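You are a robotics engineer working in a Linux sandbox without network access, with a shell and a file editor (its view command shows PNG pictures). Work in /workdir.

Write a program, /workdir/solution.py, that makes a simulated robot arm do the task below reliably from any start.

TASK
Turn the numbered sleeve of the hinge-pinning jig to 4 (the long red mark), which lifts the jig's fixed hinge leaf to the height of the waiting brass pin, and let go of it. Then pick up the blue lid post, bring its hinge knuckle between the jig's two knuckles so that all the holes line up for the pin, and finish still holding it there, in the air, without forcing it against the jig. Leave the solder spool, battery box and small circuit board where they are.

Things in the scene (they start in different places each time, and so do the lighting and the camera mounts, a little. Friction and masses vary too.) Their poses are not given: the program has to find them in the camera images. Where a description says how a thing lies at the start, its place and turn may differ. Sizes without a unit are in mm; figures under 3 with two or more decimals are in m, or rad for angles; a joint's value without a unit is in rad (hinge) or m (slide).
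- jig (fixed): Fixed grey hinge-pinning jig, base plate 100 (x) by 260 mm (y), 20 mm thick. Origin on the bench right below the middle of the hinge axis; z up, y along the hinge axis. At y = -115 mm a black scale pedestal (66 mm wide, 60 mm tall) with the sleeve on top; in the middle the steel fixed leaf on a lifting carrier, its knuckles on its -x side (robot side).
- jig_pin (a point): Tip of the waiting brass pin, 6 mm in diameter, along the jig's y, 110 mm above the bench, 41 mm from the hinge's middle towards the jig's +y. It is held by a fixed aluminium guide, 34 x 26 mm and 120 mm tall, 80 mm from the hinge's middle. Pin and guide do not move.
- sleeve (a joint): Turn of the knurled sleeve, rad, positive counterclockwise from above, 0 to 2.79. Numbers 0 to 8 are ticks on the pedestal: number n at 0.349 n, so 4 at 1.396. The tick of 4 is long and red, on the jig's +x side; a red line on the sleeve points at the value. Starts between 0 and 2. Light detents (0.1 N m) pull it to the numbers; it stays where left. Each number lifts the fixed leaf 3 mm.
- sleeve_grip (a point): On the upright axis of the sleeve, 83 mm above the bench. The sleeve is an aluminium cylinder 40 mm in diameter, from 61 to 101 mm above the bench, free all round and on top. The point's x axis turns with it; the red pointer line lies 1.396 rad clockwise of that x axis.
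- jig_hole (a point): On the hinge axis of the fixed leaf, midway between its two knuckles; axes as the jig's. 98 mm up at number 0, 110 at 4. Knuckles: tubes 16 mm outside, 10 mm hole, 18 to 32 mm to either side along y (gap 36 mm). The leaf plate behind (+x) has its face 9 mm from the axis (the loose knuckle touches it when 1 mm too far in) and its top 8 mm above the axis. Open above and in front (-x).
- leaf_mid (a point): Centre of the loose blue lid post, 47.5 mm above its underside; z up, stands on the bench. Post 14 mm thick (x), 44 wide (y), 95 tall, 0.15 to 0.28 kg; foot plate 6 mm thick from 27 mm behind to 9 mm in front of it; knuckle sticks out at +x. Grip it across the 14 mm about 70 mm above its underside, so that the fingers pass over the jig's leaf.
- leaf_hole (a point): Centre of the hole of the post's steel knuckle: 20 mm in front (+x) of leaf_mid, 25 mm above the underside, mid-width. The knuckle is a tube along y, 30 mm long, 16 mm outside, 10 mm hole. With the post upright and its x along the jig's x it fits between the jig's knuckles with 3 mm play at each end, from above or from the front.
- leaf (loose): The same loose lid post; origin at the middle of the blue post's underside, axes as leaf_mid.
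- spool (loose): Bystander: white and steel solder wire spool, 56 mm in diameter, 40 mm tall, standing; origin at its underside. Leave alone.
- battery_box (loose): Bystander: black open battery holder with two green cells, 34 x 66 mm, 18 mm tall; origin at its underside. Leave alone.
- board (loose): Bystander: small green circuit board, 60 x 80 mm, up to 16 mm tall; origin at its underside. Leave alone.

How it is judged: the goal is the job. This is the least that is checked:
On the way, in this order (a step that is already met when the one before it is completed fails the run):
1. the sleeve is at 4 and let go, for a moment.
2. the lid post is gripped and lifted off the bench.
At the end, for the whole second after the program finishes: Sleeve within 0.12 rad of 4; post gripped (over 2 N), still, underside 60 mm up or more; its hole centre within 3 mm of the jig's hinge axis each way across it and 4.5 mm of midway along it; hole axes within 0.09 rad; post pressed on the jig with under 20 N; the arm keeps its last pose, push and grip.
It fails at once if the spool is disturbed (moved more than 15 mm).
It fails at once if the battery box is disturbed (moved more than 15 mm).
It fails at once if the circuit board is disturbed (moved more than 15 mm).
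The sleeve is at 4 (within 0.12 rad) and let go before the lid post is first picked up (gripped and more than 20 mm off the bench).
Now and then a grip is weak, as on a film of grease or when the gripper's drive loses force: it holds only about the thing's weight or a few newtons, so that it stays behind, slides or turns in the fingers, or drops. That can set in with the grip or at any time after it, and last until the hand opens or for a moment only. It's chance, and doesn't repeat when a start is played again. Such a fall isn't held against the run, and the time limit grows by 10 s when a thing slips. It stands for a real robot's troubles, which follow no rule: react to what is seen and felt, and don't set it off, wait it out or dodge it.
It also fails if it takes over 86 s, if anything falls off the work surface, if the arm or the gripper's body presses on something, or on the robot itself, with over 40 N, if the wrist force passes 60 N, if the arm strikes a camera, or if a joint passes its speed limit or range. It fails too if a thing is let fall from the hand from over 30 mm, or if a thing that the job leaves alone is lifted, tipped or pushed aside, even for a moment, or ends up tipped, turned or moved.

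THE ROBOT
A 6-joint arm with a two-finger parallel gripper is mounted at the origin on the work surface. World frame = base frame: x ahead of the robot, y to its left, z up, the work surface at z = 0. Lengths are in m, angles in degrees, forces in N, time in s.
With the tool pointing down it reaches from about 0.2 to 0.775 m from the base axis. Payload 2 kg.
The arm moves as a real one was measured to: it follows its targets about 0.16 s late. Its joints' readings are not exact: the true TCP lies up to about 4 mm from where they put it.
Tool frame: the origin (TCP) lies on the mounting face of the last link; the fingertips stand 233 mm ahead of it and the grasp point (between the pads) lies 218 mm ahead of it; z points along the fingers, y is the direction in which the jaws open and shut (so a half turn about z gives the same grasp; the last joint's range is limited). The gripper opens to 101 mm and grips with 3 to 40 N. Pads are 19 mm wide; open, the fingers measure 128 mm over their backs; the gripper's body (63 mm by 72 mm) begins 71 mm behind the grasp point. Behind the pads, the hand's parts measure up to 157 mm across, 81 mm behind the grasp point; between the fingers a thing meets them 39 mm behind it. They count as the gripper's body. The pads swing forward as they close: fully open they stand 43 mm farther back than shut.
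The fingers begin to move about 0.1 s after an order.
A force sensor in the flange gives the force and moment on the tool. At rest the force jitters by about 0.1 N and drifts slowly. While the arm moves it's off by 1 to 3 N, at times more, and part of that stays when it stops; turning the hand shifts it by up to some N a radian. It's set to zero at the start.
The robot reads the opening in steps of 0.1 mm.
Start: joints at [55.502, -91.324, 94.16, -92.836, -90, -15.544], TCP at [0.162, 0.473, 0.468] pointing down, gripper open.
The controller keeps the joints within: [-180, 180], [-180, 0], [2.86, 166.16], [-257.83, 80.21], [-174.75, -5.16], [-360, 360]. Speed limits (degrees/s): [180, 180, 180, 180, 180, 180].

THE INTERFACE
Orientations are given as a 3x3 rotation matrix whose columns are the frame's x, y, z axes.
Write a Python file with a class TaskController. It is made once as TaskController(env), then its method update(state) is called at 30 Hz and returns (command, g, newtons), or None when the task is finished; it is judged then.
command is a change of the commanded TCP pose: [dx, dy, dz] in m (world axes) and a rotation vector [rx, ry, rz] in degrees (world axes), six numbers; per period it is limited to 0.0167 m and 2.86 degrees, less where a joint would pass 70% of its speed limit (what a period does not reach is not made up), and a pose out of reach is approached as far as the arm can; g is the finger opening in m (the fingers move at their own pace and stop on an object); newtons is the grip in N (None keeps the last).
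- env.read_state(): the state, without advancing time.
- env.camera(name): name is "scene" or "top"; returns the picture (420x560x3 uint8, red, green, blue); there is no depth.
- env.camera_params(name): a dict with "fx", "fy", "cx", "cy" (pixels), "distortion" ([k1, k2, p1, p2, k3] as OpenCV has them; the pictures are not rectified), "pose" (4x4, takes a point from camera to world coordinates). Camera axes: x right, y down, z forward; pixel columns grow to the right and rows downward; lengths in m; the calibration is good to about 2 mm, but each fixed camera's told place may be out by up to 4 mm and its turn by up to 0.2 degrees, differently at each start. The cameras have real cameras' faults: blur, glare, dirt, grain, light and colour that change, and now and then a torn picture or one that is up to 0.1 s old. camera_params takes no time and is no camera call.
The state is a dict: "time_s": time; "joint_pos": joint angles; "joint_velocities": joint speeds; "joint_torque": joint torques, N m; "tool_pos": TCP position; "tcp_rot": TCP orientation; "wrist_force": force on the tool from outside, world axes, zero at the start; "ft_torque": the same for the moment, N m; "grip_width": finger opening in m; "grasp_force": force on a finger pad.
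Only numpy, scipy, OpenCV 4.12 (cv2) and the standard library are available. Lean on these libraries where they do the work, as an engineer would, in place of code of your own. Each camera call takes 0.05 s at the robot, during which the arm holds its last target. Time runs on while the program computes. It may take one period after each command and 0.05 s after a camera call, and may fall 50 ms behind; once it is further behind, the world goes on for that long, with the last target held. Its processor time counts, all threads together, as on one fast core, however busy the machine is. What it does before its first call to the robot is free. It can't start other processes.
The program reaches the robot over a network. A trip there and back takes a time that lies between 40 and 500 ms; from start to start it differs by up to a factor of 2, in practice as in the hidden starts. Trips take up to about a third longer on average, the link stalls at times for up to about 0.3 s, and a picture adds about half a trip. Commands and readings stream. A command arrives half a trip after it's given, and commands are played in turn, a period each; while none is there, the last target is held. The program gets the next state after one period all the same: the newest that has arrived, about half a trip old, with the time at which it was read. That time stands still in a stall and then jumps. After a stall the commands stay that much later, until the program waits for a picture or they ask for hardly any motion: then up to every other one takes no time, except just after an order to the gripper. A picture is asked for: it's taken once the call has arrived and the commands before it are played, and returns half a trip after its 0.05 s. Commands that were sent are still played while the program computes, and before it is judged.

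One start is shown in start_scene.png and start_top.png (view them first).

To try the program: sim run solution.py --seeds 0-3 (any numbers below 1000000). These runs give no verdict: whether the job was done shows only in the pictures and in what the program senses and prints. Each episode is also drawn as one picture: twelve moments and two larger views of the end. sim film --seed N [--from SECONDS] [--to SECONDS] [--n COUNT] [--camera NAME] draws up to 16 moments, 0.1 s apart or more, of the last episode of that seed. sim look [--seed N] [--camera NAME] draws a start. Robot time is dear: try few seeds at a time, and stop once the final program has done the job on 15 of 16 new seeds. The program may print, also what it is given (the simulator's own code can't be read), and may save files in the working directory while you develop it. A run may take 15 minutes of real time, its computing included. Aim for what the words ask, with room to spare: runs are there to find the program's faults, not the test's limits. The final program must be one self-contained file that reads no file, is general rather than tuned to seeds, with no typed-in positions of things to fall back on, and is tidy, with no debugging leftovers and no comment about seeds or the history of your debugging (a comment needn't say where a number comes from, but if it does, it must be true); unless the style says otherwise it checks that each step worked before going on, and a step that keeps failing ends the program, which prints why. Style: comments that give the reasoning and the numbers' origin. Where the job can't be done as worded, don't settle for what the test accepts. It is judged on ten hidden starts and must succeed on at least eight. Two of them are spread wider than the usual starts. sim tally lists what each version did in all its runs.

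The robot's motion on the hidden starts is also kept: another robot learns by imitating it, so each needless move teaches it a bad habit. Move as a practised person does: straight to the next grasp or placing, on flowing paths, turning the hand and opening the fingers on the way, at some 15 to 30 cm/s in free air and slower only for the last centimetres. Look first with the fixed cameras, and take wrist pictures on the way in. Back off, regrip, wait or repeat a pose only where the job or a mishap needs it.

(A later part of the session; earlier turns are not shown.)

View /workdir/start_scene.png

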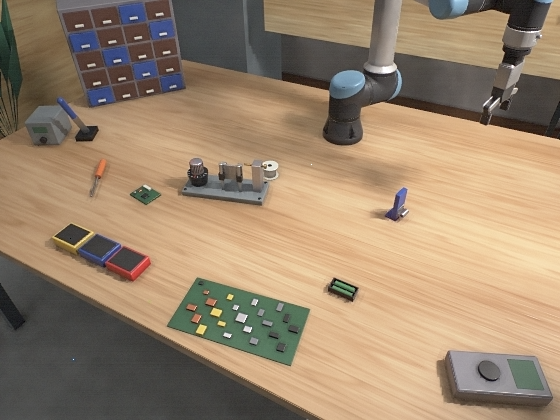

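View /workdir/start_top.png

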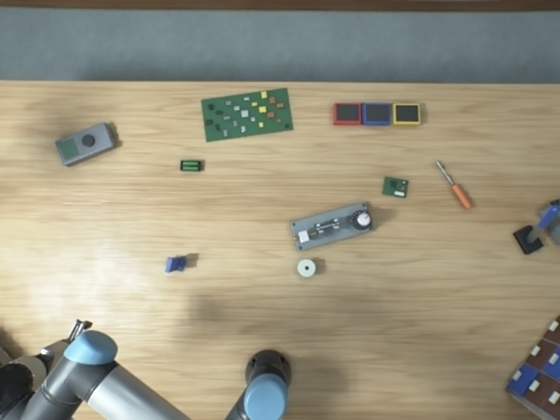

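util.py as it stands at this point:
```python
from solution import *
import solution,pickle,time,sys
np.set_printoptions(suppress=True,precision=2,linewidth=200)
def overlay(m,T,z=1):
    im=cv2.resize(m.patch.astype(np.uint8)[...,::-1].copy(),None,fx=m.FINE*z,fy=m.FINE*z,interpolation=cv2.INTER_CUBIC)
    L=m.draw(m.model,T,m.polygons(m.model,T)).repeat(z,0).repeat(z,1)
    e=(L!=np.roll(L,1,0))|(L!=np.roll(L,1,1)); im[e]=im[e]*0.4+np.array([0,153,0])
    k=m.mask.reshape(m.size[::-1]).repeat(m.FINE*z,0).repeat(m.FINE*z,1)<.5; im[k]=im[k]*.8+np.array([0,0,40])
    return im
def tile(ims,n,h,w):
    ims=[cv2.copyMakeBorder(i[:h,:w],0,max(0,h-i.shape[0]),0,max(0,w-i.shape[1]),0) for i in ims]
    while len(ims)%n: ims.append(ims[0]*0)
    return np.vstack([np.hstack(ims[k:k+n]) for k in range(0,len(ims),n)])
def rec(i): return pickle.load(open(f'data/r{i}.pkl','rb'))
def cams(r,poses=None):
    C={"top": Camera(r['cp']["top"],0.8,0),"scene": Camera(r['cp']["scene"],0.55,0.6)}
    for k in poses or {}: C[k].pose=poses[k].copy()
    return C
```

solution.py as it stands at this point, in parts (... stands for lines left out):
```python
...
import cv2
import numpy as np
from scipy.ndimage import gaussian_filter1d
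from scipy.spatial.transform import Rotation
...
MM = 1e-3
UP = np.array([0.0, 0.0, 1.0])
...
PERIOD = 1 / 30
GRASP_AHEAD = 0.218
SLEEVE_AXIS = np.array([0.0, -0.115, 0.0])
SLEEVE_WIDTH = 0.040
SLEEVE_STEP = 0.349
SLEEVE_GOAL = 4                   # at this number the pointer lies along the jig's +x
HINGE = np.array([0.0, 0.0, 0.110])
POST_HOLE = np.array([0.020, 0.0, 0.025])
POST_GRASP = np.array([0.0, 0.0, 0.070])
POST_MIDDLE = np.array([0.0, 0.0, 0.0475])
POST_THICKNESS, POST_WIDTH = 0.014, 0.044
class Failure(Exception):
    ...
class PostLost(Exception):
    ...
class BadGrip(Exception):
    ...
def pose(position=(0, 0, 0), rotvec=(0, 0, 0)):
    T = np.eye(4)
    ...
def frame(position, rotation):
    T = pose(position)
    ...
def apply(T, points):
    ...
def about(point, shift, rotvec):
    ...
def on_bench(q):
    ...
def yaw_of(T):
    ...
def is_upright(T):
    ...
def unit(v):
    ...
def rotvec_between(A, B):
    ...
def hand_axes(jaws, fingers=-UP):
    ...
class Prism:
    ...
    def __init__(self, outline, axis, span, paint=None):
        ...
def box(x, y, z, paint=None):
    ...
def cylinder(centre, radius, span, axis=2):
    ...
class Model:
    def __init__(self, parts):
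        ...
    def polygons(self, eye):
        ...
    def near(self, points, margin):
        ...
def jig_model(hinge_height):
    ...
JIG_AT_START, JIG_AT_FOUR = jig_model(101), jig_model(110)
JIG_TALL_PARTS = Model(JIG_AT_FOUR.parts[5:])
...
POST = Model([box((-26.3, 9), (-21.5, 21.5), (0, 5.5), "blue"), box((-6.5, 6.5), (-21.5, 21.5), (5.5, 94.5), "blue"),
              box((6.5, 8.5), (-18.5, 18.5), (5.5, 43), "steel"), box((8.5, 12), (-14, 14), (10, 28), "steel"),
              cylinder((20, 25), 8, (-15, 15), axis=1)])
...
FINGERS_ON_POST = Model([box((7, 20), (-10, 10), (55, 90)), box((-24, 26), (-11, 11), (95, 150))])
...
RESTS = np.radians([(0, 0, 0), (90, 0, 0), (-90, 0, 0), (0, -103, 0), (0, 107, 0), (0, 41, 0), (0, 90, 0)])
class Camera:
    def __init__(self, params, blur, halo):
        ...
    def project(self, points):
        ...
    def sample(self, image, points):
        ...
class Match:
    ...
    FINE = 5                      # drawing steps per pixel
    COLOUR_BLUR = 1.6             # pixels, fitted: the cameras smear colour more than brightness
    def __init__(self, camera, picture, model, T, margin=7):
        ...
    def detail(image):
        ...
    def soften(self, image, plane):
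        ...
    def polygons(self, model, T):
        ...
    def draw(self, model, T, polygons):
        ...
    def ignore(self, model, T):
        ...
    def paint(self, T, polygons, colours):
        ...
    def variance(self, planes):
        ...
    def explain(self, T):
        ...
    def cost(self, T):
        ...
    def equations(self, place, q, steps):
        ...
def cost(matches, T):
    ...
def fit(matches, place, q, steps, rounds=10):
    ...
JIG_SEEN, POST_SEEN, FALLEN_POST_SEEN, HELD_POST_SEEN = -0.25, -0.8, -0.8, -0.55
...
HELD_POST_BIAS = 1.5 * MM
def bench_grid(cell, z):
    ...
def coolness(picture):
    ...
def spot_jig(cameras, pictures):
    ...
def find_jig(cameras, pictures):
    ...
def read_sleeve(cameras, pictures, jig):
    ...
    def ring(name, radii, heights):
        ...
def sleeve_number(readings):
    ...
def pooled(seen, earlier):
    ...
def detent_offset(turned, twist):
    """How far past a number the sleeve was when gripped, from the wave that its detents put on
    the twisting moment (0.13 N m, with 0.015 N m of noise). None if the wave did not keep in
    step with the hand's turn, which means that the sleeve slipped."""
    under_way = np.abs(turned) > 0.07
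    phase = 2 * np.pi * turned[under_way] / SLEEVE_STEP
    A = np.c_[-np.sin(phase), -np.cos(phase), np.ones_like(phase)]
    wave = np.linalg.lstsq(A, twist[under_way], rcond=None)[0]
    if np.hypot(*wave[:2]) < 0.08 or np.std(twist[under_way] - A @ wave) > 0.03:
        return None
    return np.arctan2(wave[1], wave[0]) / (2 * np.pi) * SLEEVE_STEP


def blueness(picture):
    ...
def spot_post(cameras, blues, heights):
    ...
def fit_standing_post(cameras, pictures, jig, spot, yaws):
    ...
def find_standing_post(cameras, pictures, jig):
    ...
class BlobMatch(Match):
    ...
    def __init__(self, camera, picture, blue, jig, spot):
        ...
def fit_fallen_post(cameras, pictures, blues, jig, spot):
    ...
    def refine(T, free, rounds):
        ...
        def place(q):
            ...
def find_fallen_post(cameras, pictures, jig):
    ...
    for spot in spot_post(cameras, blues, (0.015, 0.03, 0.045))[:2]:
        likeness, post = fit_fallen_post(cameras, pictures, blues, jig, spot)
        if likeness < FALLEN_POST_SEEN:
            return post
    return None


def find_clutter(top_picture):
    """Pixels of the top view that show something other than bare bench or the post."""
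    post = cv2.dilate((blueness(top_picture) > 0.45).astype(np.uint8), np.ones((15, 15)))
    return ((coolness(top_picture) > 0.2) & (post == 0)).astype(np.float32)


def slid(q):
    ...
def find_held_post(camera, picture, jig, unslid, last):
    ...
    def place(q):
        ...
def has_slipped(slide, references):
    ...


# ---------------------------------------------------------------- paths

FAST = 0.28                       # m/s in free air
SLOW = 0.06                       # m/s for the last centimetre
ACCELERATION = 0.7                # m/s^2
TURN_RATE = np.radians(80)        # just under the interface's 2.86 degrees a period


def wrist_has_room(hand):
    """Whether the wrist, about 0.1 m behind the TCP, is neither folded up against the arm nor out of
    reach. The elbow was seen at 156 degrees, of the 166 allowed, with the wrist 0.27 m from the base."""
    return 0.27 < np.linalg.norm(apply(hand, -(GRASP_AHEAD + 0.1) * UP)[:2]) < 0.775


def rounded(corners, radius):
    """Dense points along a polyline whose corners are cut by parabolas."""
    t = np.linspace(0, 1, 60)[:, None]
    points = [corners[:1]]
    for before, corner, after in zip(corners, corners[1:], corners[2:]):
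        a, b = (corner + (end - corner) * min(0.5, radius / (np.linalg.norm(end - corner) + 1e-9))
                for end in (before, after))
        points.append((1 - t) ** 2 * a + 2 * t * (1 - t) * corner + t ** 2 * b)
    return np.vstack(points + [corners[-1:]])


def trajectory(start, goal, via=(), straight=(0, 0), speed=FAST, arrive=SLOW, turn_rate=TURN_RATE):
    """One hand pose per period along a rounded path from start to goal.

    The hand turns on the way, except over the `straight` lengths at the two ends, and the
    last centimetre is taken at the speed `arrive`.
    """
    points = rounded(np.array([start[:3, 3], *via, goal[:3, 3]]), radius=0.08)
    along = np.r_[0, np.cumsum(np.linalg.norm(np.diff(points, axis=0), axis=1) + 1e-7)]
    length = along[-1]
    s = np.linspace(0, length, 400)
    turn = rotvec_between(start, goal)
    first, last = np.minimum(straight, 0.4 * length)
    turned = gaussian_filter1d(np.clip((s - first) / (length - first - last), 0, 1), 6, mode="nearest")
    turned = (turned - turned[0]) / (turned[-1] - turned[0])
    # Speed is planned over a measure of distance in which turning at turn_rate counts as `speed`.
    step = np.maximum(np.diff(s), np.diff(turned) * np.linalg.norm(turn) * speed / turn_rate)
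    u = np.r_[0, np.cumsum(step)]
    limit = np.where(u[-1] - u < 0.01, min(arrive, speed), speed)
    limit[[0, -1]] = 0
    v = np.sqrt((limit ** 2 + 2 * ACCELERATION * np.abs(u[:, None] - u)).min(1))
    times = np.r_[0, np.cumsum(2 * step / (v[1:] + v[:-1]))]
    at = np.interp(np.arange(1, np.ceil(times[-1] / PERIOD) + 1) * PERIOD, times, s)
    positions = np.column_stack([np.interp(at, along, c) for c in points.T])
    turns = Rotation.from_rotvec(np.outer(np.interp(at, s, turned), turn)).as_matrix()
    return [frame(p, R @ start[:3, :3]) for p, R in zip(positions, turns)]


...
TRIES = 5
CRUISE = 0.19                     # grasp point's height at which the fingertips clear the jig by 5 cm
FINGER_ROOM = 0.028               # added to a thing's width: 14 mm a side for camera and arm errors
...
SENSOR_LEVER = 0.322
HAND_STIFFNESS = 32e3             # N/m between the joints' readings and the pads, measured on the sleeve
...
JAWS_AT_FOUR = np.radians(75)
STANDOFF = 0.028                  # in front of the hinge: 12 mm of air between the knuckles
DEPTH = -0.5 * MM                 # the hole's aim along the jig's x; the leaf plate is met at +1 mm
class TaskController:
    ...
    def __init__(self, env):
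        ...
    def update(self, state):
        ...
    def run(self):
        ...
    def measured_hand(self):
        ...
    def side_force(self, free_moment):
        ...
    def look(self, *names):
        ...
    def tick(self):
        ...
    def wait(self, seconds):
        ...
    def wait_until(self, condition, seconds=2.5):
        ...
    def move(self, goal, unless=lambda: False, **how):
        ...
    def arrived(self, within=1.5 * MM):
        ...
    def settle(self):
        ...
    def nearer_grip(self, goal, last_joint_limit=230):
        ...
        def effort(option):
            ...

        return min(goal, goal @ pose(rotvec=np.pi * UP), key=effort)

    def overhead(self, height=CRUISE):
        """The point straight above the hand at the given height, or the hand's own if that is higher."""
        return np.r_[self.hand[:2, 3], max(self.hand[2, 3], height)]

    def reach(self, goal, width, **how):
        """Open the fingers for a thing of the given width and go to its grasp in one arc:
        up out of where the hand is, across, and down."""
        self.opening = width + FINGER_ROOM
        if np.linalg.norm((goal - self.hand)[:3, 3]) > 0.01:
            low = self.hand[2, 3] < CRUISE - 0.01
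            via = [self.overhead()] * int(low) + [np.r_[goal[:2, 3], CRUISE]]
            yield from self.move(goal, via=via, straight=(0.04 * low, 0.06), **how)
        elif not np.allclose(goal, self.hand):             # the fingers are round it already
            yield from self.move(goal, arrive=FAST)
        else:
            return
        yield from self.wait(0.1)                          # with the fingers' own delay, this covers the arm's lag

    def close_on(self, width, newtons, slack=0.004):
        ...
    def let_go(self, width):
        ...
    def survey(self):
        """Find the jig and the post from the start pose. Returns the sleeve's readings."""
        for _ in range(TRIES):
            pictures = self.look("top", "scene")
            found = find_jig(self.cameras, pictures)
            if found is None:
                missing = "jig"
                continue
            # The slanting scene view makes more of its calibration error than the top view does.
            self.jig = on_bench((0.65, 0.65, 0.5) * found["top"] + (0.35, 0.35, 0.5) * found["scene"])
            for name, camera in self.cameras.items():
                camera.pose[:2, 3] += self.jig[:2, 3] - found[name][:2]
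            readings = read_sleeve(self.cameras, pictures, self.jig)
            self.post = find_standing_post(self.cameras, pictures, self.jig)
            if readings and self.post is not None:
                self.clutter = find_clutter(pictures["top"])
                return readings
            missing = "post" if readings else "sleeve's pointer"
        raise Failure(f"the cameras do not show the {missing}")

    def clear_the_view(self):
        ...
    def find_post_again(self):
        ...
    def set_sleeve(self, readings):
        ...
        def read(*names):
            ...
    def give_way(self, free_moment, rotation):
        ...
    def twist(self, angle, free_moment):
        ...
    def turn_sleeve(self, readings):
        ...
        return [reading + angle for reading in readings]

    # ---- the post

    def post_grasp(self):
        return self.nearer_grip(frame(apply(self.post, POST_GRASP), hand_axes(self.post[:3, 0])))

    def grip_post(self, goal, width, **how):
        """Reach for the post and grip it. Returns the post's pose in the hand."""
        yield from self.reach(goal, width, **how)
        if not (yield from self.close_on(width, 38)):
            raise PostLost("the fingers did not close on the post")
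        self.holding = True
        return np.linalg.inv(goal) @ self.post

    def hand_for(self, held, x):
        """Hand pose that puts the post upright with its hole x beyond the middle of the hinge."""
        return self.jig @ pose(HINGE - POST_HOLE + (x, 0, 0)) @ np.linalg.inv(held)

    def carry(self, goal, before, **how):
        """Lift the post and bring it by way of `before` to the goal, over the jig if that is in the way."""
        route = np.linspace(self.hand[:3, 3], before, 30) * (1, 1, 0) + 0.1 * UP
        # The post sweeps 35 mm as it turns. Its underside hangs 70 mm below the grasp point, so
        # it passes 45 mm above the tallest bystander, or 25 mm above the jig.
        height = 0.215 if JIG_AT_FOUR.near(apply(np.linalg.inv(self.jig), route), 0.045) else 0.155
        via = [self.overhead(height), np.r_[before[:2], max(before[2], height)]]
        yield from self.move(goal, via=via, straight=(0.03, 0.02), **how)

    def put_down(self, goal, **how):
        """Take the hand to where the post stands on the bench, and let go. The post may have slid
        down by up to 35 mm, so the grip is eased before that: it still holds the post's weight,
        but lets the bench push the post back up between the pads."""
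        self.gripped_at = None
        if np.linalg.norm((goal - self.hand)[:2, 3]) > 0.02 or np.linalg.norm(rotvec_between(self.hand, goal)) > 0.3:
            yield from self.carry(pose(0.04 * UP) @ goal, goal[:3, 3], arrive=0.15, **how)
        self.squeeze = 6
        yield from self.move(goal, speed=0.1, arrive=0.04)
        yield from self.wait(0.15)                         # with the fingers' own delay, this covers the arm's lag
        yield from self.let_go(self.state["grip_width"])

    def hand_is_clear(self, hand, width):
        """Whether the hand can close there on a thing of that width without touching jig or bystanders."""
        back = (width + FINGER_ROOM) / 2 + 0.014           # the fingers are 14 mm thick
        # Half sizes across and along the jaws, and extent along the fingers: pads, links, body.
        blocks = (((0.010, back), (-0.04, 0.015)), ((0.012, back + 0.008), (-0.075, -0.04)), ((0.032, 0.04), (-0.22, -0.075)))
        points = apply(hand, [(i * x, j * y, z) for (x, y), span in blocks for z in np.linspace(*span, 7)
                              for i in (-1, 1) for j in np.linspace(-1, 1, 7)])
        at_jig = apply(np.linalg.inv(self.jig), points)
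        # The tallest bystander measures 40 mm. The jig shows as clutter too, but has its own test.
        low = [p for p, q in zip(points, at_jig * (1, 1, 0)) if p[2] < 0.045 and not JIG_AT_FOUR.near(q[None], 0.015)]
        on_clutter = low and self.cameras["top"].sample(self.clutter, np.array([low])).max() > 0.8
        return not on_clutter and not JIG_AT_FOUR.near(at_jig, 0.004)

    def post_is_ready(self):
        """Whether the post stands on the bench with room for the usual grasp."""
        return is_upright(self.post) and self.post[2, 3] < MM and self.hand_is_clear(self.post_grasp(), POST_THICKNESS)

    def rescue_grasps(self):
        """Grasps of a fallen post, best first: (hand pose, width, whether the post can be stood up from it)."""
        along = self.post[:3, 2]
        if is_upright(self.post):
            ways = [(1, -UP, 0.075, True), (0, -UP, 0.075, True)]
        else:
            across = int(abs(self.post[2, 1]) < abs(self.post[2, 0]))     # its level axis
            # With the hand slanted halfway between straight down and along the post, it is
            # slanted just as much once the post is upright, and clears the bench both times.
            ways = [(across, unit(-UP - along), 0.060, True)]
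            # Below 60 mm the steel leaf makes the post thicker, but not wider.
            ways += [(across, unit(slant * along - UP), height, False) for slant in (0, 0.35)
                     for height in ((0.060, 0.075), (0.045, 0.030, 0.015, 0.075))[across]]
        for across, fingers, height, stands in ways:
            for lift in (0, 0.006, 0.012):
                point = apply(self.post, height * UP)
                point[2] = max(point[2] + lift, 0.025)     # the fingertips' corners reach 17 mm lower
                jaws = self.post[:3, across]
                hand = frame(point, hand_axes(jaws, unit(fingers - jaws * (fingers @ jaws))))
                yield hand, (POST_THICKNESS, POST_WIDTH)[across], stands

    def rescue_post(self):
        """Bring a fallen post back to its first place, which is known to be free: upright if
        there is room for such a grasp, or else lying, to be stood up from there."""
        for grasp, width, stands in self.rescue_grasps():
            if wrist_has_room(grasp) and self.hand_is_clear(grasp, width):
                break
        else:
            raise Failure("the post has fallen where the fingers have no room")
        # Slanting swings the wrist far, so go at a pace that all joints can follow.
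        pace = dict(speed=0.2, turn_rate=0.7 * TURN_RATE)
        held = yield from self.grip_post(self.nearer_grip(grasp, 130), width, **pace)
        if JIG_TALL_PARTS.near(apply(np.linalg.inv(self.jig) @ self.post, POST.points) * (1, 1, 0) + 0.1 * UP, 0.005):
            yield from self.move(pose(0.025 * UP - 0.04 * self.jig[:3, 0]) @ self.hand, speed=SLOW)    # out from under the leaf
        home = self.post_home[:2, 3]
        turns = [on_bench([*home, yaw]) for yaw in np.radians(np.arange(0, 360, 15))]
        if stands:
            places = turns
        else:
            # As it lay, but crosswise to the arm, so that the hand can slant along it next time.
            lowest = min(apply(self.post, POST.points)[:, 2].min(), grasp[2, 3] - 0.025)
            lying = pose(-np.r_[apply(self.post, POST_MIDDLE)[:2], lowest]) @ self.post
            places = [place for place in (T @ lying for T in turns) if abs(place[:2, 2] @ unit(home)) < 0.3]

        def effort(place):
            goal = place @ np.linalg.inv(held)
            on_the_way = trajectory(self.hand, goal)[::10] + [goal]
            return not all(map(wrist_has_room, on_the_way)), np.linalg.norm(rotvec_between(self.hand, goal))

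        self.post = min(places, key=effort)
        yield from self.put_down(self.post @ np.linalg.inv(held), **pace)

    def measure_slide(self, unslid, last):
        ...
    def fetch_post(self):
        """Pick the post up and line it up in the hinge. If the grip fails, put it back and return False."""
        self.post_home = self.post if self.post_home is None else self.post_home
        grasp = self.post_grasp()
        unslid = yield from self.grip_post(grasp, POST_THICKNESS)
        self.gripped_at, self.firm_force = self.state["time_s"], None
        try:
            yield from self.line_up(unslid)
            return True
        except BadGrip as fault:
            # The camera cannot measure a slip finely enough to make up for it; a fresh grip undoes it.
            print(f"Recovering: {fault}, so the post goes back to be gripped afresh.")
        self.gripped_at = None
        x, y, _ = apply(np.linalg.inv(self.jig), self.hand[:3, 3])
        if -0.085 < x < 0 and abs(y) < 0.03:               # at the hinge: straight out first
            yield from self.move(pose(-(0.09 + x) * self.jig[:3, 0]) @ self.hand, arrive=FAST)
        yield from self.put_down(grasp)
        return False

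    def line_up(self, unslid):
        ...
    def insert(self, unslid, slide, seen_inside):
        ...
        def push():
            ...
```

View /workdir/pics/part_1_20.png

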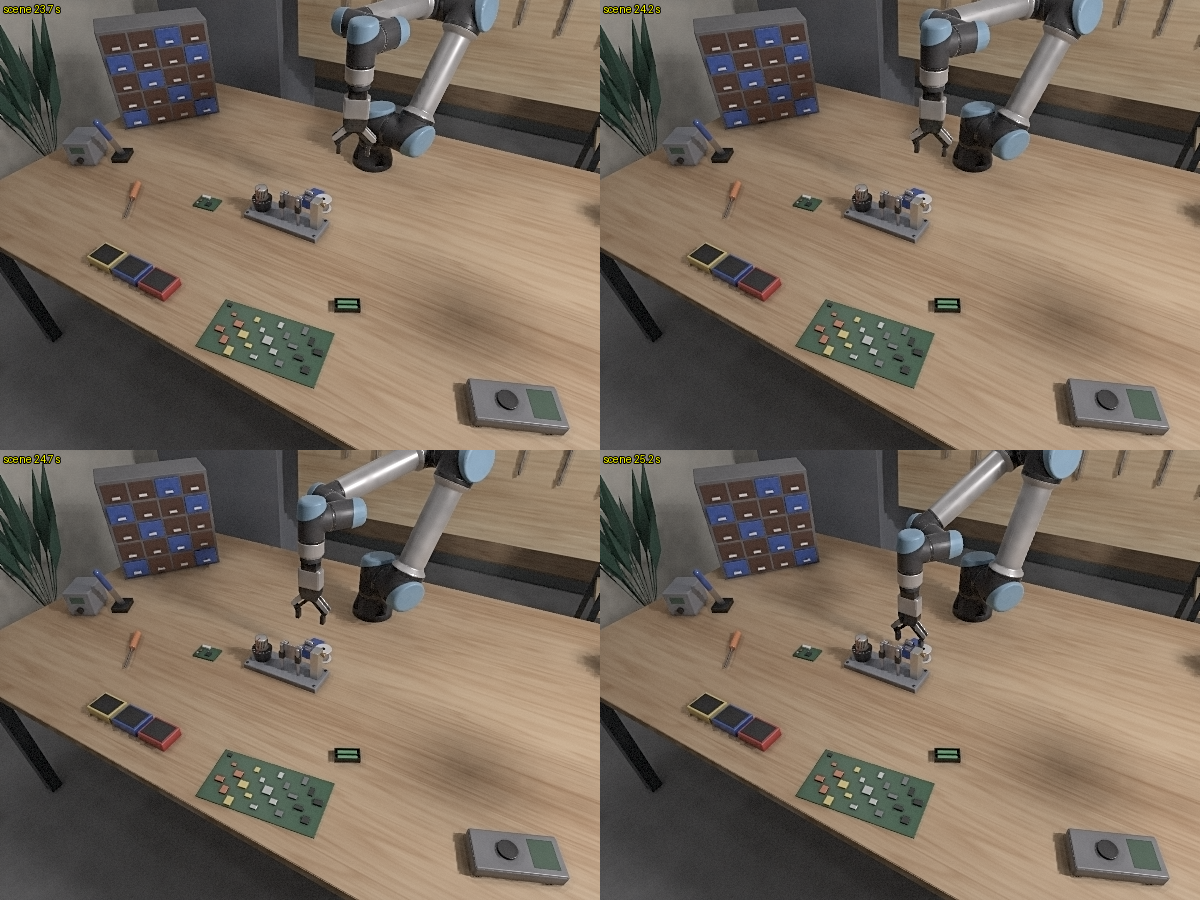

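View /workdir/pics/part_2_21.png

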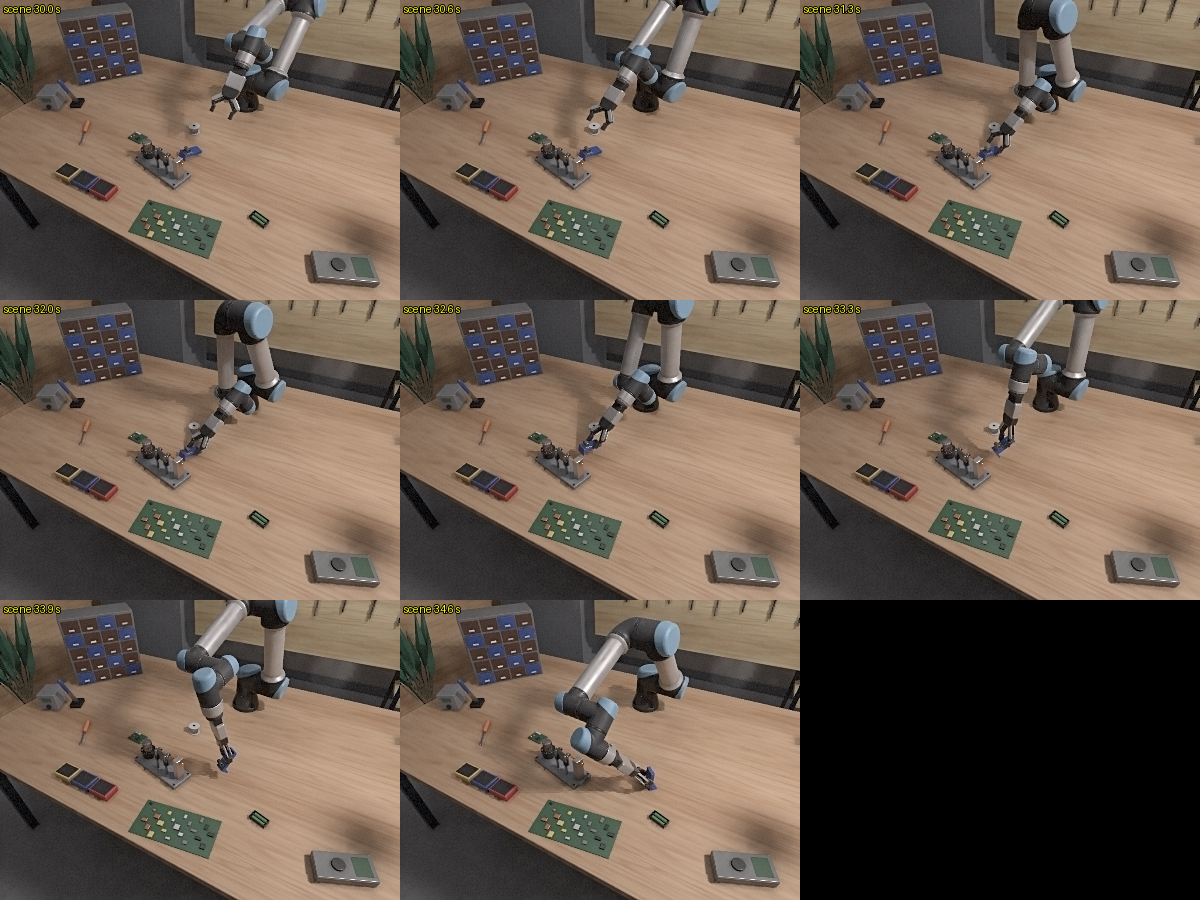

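```bash
cd /workdir; cat > c1.py <<'E'
from util import *
r=rec(66656797);P=r['pics'][0][1]['top'];cv2.imwrite('pics/o2.png',np.hstack([P[...,::-1],np.dstack([find_clutter(P)*255]*3).astype('u1')]))
r=rec(73799485);L=[l[3] for l in r['log'] if l[3]['grasp_force']>1 and l[3]['grip_width']>.03 and l[3]['time_s']<9]
y=np.unwrap([np.arctan2(s['tcp_rot'][1,1],s['tcp_rot'][0,1]) for s in L]);y-=y[0];M=np.array([s['ft_torque'][2] for s in L]);u=(y>.07)&(y<.95)
print((M[u]*1e3).round())
for k in(3,4):
    A=np.c_[np.sin(18*y),np.cos(18*y),y*0+1,y][u][:,:k];w=np.linalg.lstsq(A,M[u],rcond=None)[0];print(w*1e3,np.std(M[u]-A@w),((M[u]-A@w)*1e3).round())
E
python3 c1.py
```

View /workdir/pics/o2.png

```text
[-314. -320. -322. -301. -230. -148. -103. -103. -122. -202. -298. -382. -394. -371. -268. -214. -146. -183. -244. -333. -376. -434. -411. -338. -280. -222. -181.]
[-117.64   36.64 -259.05] 0.03808085313307498 [ 57.  61.  55.  43.  55.  50.  44.  36.  30.  28.  11. -15. -11. -15. -21. -24.  -5. -30. -29. -37. -44. -52. -53. -36. -41. -26. -31.]
[-127.85   34.32 -190.66 -135.14] 0.011116603776159136 [ 10.  15.  10.  -3.   8.   2.  -0.  -2.  -2.  10.   3. -15. -10. -13. -21. -25.  -1. -14.  -2.   1.  -2.  -3.  -4.  12.   5.  20.  19.]
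```

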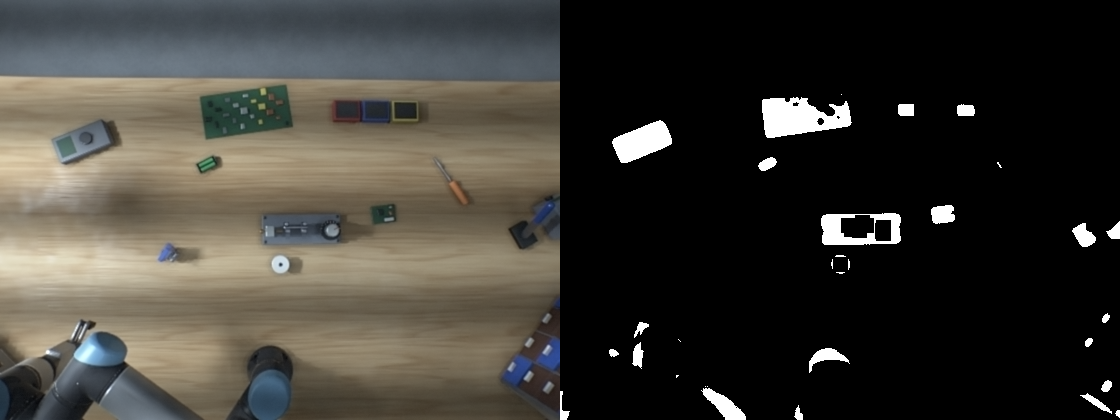

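```bash
cd /workdir; python3 - <<'E'
s=open('solution.py').read()
def rep(a,b):
    global s
    assert s.count(a)==1,a
    s=s.replace(a,b)
def between(a,b,new):
    global s
    i=s.index(a);j=s.index(b,i) if b else len(s)
    s=s[:i]+new+s[j:]
between("def find_clutter","def slid",'''def find_clutter(camera, picture, post):
    """Pixels that show something other than bare bench or the post, and their neighbours."""
    clutter = (coolness(picture) > 0.2).astype(np.float32)
    outline = cv2.convexHull(np.round(camera.project(apply(post, POST.points))).astype(np.int32))
    cv2.fillConvexPoly(clutter, outline, 0)
    cv2.polylines(clutter, [outline], True, 0, thickness=9)          # the post's colour bleeds outward
    return cv2.dilate(clutter, np.ones((3, 3)))


''')
rep('find_clutter(pictures["top"])','find_clutter(self.cameras["top"], pictures["top"], self.post)')
between("    A = np.c_[-np.sin(phase)","    if np.hypot(*wave",'''    # Side loads add a slow trend, which only a turn of well over one wave can tell apart.
    trend = phase * (np.abs(phase).max(initial=0) > 3 * np.pi)
    A = np.c_[-np.sin(phase), -np.cos(phase), np.ones_like(phase), trend]
    wave = np.linalg.lstsq(A, twist[under_way], rcond=None)[0]
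''')
between("def wrist_has_room","def rounded",'''def wrist_has_room(hand):
    """Whether the wrist is neither folded up against the arm nor out of reach. The elbow was
    seen at 156 degrees, of the 166 allowed, with the wrist 0.27 m from the base's axis."""
    return 0.29 < np.linalg.norm(apply(hand, -WRIST_BEHIND * UP)[:2]) < 0.775


''')
rep("TURN_RATE = np.radians(80)        # just under the interface's 2.86 degrees a period\n",'''TURN_RATE = np.radians(80)        # just under the interface's 2.86 degrees a period
JOINT_RATE = np.radians(105)      # the controller cuts commands at 70 % of 180 degrees a second
WRIST_BEHIND = GRASP_AHEAD + 0.1  # roughly where the wrist's axes meet
''')
between("    # Speed is planned over","    u = np.r_[0, np.cumsum(step)]",'''    positions = np.column_stack([np.interp(s, along, c) for c in points.T])
    # The base swings with the wrist's bearing, and the last joint has to undo that as well as turn.
    wrist = positions - WRIST_BEHIND * Rotation.from_rotvec(np.outer(turned, turn)).apply(start[:3, 2])
    swing = np.diff(np.unwrap(np.arctan2(wrist[:, 1], wrist[:, 0])))
    joint_step = np.maximum(np.abs(swing), np.abs(swing - np.diff(turned) * turn[2]))
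    # Speed is planned over a measure of distance in which turning at the limit counts as `speed`.
    step = np.max([np.diff(s), np.diff(turned) * np.linalg.norm(turn) * speed / turn_rate,
                   joint_step * speed / JOINT_RATE], axis=0)
''')
rep('''    positions = np.column_stack([np.interp(at, along, c) for c in points.T])
''','''    positions = np.column_stack([np.interp(at, s, c) for c in positions.T])
''')
rep('''        if np.linalg.norm((goal - self.hand)[:2, 3]) > 0.02 or np.linalg.norm(rotvec_between(self.hand, goal)) > 0.3:
            yield from self.carry(pose(0.04 * UP) @ goal, goal[:3, 3], arrive=0.15, **how)
''','''        if np.linalg.norm((goal - self.hand)[:2, 3]) > 0.02:
            yield from self.carry(pose(0.04 * UP) @ goal, goal[:3, 3], arrive=0.15)
''')
rep("def put_down(self, goal, **how):","def put_down(self, goal):")
between("    def grip_post","    def hand_for",'''    def grip_post(self, width):
        """Close on the post. Returns its pose in the hand."""
        if not (yield from self.close_on(width, 38)):
            raise PostLost("the fingers did not close on the post")
        self.holding = True
        return np.linalg.inv(self.hand) @ self.post

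''')
rep("        unslid = yield from self.grip_post(grasp, POST_THICKNESS)\n","        yield from self.reach(grasp, POST_THICKNESS)\n        unslid = yield from self.grip_post(POST_THICKNESS)\n")
rep("def reach(self, goal, width, **how):","def reach(self, goal, width):")
rep("straight=(0.04 * low, 0.06), **how)","straight=(0.04 * low, 0.06))")
between("    def rescue_grasps","    def rescue_post",'''    def rescue_grasps(self):
        """Grasps of a fallen post, best first: (hand pose, width, whether the post can be stood up from it)."""
        along = self.post[:3, 2]
        if is_upright(self.post):
            ways, aside = [(1, -UP, 0.075, True), (0, -UP, 0.075, True)], -self.post[:3, 0]
        else:
            across, aside = int(abs(self.post[2, 1]) < abs(self.post[2, 0])), UP      # grip along its level axis
            # Up to 45 mm the steel leaf makes the post thicker, but not wider.
            heights = ((0.070, 0.060), (0.055, 0.040, 0.028, 0.015))[across]
            # With the hand slanted halfway between straight down and along the post, it is
            # slanted just as much once the post is upright, and clears the bench both times.
            ways = [(across, unit(-UP - along), heights[0], True)]
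            ways += [(across, unit(slant * along - UP), height, False) for slant in (0, 0.35) for height in heights]
        for across, fingers, height, stands in ways:
            jaws = self.post[:3, across]
            fingers = unit(fingers - jaws * (fingers @ jaws))
            for offset in (0, 0.004, 0.008, 0.012):
                pads = apply(self.post, height * UP) + offset * aside
                pads[2] = max(pads[2], 0.023)              # the fingertips' corners reach 18 mm lower
                # Swinging on their links, the pads stand about 6 mm back at 44 mm of opening.
                hand = frame(pads + (0.001, 0.006)[across] * fingers, hand_axes(jaws, fingers))
                yield hand, (POST_THICKNESS, POST_WIDTH)[across], stands

    def hover_over(self, goal, height):
        """With a slanted hand some joints turn fast and commands may be cut short, so go
        gently and make sure of the place before coming down."""
        over = frame(np.r_[goal[:2, 3], height], goal[:3, :3])
        yield from self.move(over, via=[self.overhead(height)], straight=(0.07, 0), speed=0.18, turn_rate=0.7 * TURN_RATE)
        yield from self.settle()

''')
between("        # Slanting swings the wrist far","        if JIG_TALL_PARTS.near",'''        grasp = self.nearer_grip(grasp, 130)
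        self.opening = width + FINGER_ROOM
        yield from self.hover_over(grasp, CRUISE)
        yield from self.move(grasp, speed=0.1, arrive=0.04)
        yield from self.settle()
        held = yield from self.grip_post(width)
''')
rep("grasp[2, 3] - 0.025)","grasp[2, 3] - 0.018)")
rep('''        yield from self.put_down(self.post @ np.linalg.inv(held), **pace)''','''        goal = pose(2 * MM * UP) @ self.post @ np.linalg.inv(held)
        yield from self.hover_over(goal, 0.215)
        yield from self.move(pose(0.015 * UP) @ goal, speed=0.1)
        yield from self.settle()
        yield from self.put_down(goal)''')
rep("(-0.04, 0.015)), ((0.012","(-0.04, 0.010)), ((0.012")
open('solution.py','w').write(s)
E
(cat solution.py dev.py; echo "PROBE=False;DROP=[.9,1.2,1.5]") > x.py; sim run x.py --seeds 18;  (cat solution.py dev.py; echo "PROBE=False;DROP=[2.6,3.7]") > x.py; sim run x.py --seeds 20-21;  (cat solution.py dev.py; echo "PROBE=False;DROP=[4.3,.6]") > x.py; sim run x.py --seeds 24
```

```text
seed 18: ran (58.93 s, 3.6 s of it while the program computed)
  peaks (forces smoothed over 0.04 s; joint_speed as a share of its limit): {'wrist_N': 18.56, 'joint_speed': 0.6}
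  printed:
     sleeve ['top', 'scene'] [43.] t=0.0
     clicks amp 0.134 res 0.008 1.2
     jig [575.83   2.77] -15 shift [-3.01 -0.75] post [398.57 262.46] 18
     sleeve ['top'] [78.] t=10.0
     forced drop t=12.4 [0.52 0.02 0.15]
    Recovering: the grip gave way, so the post goes back to be gripped afresh.
    Recovering: the post slipped out of the fingers.
     standing -0.05 [401.48 268.     0.  ] t=14.3
     fallen -1.54 [459.38   1.12  27.59] up [ 0.97  0.   -0.22] t=17.5
     fallen -2.05 [378.66 301.96  27.59] up [ 0.97  0.   -0.22] t=35.6
     standing -2.34 [401.18 264.13   0.  ] t=49.9
     held t=55.5 [ 2.06 -2.3   0.61] cost -1.53 grip 33.1
     held t=57.0 [ 2.4  -2.43 -0.14] cost -2.37 grip 33.1
    Done: the sleeve is at 4 and the post is held in line with the pin.
     finished t=57.5
     rec 44443574
seed 18 drawn, picture: /workdir/pics/film_79_18.png
1 run
seed 20: ran (22.61 s, 1.83 s of it while the program computed)
  peaks (forces smoothed over 0.04 s; joint_speed as a share of its limit): {'wrist_N': 17.29, 'joint_speed': 0.61}
  printed:
     sleeve ['top', 'scene'] [16.] t=0.0
     clicks amp 0.130 res 0.021 -2.3
     jig [454.69 -82.13] 1 shift [-1.41  4.83] post [380.68 330.28] -126
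     sleeve ['top'] [68.] t=10.4
     forced drop t=14.0 [ 0.41 -0.08  0.15]
     held t=14.1 [ -1.33 -12.9   -0.16] cost -2.04 grip 33.5
    Recovering: the grip gave way, so the post goes back to be gripped afresh.
    Recovering: the post slipped out of the fingers.
     standing -0.01 [377.64 327.73   0.  ] t=16.0
     fallen -1.49 [359.56 -83.34  27.59] up [ 0.97  0.   -0.22] t=19.4
    Stopped: the post has fallen where the fingers have no room.
     rec 66656193
seed 21: ran (64.38 s, 3.98 s of it while the program computed)
  peaks (forces smoothed over 0.04 s; joint_speed as a share of its limit): {'wrist_N': 18.28, 'joint_speed': 0.46}
  printed:
     sleeve ['top', 'scene'] [22.] t=0.0
     clicks amp 0.133 res 0.009 -0.3
     jig [ 645.3  -101.01] -14 shift [-3.04 -0.28] post [562.05 247.91] -87
     sleeve ['top'] [77.] t=10.7
     held t=14.1 [0.35 0.72 0.08] cost -1.92 grip 34.4
     forced drop t=14.6 [ 0.6  -0.09  0.15]
    Recovering: the grip gave way, so the post goes back to be gripped afresh.
    Recovering: the post slipped out of the fingers.
     standing -0.02 [565.33 250.55   0.  ] t=16.5
     fallen -1.91 [541.64 -87.22  27.59] up [ 0.97  0.   -0.22] t=20.2
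     fallen -1.79 [588.44 210.7   27.59] up [ 0.97  0.   -0.22] t=39.8
     standing -1.47 [561.83 248.3    0.  ] t=55.4
     held t=60.8 [0.31 0.73 0.22] cost -1.95 grip 34.2
     held t=62.5 [ 0.58  0.5  -0.63] cost -2.00 grip 34.2
    Done: the sleeve is at 4 and the post is held in line with the pin.
     finished t=62.9
     rec 62439628
seed 20 drawn, picture: /workdir/pics/film_81_20.png
seed 21 drawn, picture: /workdir/pics/film_81_21.png
2 run
seed 24: ran (46.96 s, 2.49 s of it while the program computed)
  peaks (forces smoothed over 0.04 s; joint_speed as a share of its limit): {'wrist_N': 10.49, 'joint_speed': 0.57}
  printed:
     sleeve ['top', 'scene'] [22.] t=0.0
     clicks amp 0.133 res 0.010 -0.1
     jig [533.   -65.43] 0 shift [ 0.69 -1.61] post [539.5  369.55] -134
     sleeve ['top'] [80.] t=10.5
     held t=14.3 [-0.95  0.81  0.82] cost -1.72 grip 34.5
     forced drop t=15.6 [ 0.51 -0.07  0.15]
     held t=15.8 [ -0.81 -11.07   0.49] cost -1.71 grip 34.5
    Recovering: the grip gave way, so the post goes back to be gripped afresh.
    Recovering: the post slipped out of the fingers.
     standing -0.04 [542.63 374.26   0.  ] t=17.6
     fallen -1.36 [516.08 -68.08  20.  ] up [0. 0. 1.] t=20.9
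     standing -1.87 [540.62 370.72   0.  ] t=37.7
     held t=43.5 [-1.04  1.98  1.15] cost -1.73 grip 33.2
     held t=45.1 [-1.08 -0.31  1.36] cost -2.02 grip 33.2
    Done: the sleeve is at 4 and the post is held in line with the pin.
     finished t=45.5
     rec 73003455
seed 24 drawn, picture: /workdir/pics/film_82_24.png
1 run
```

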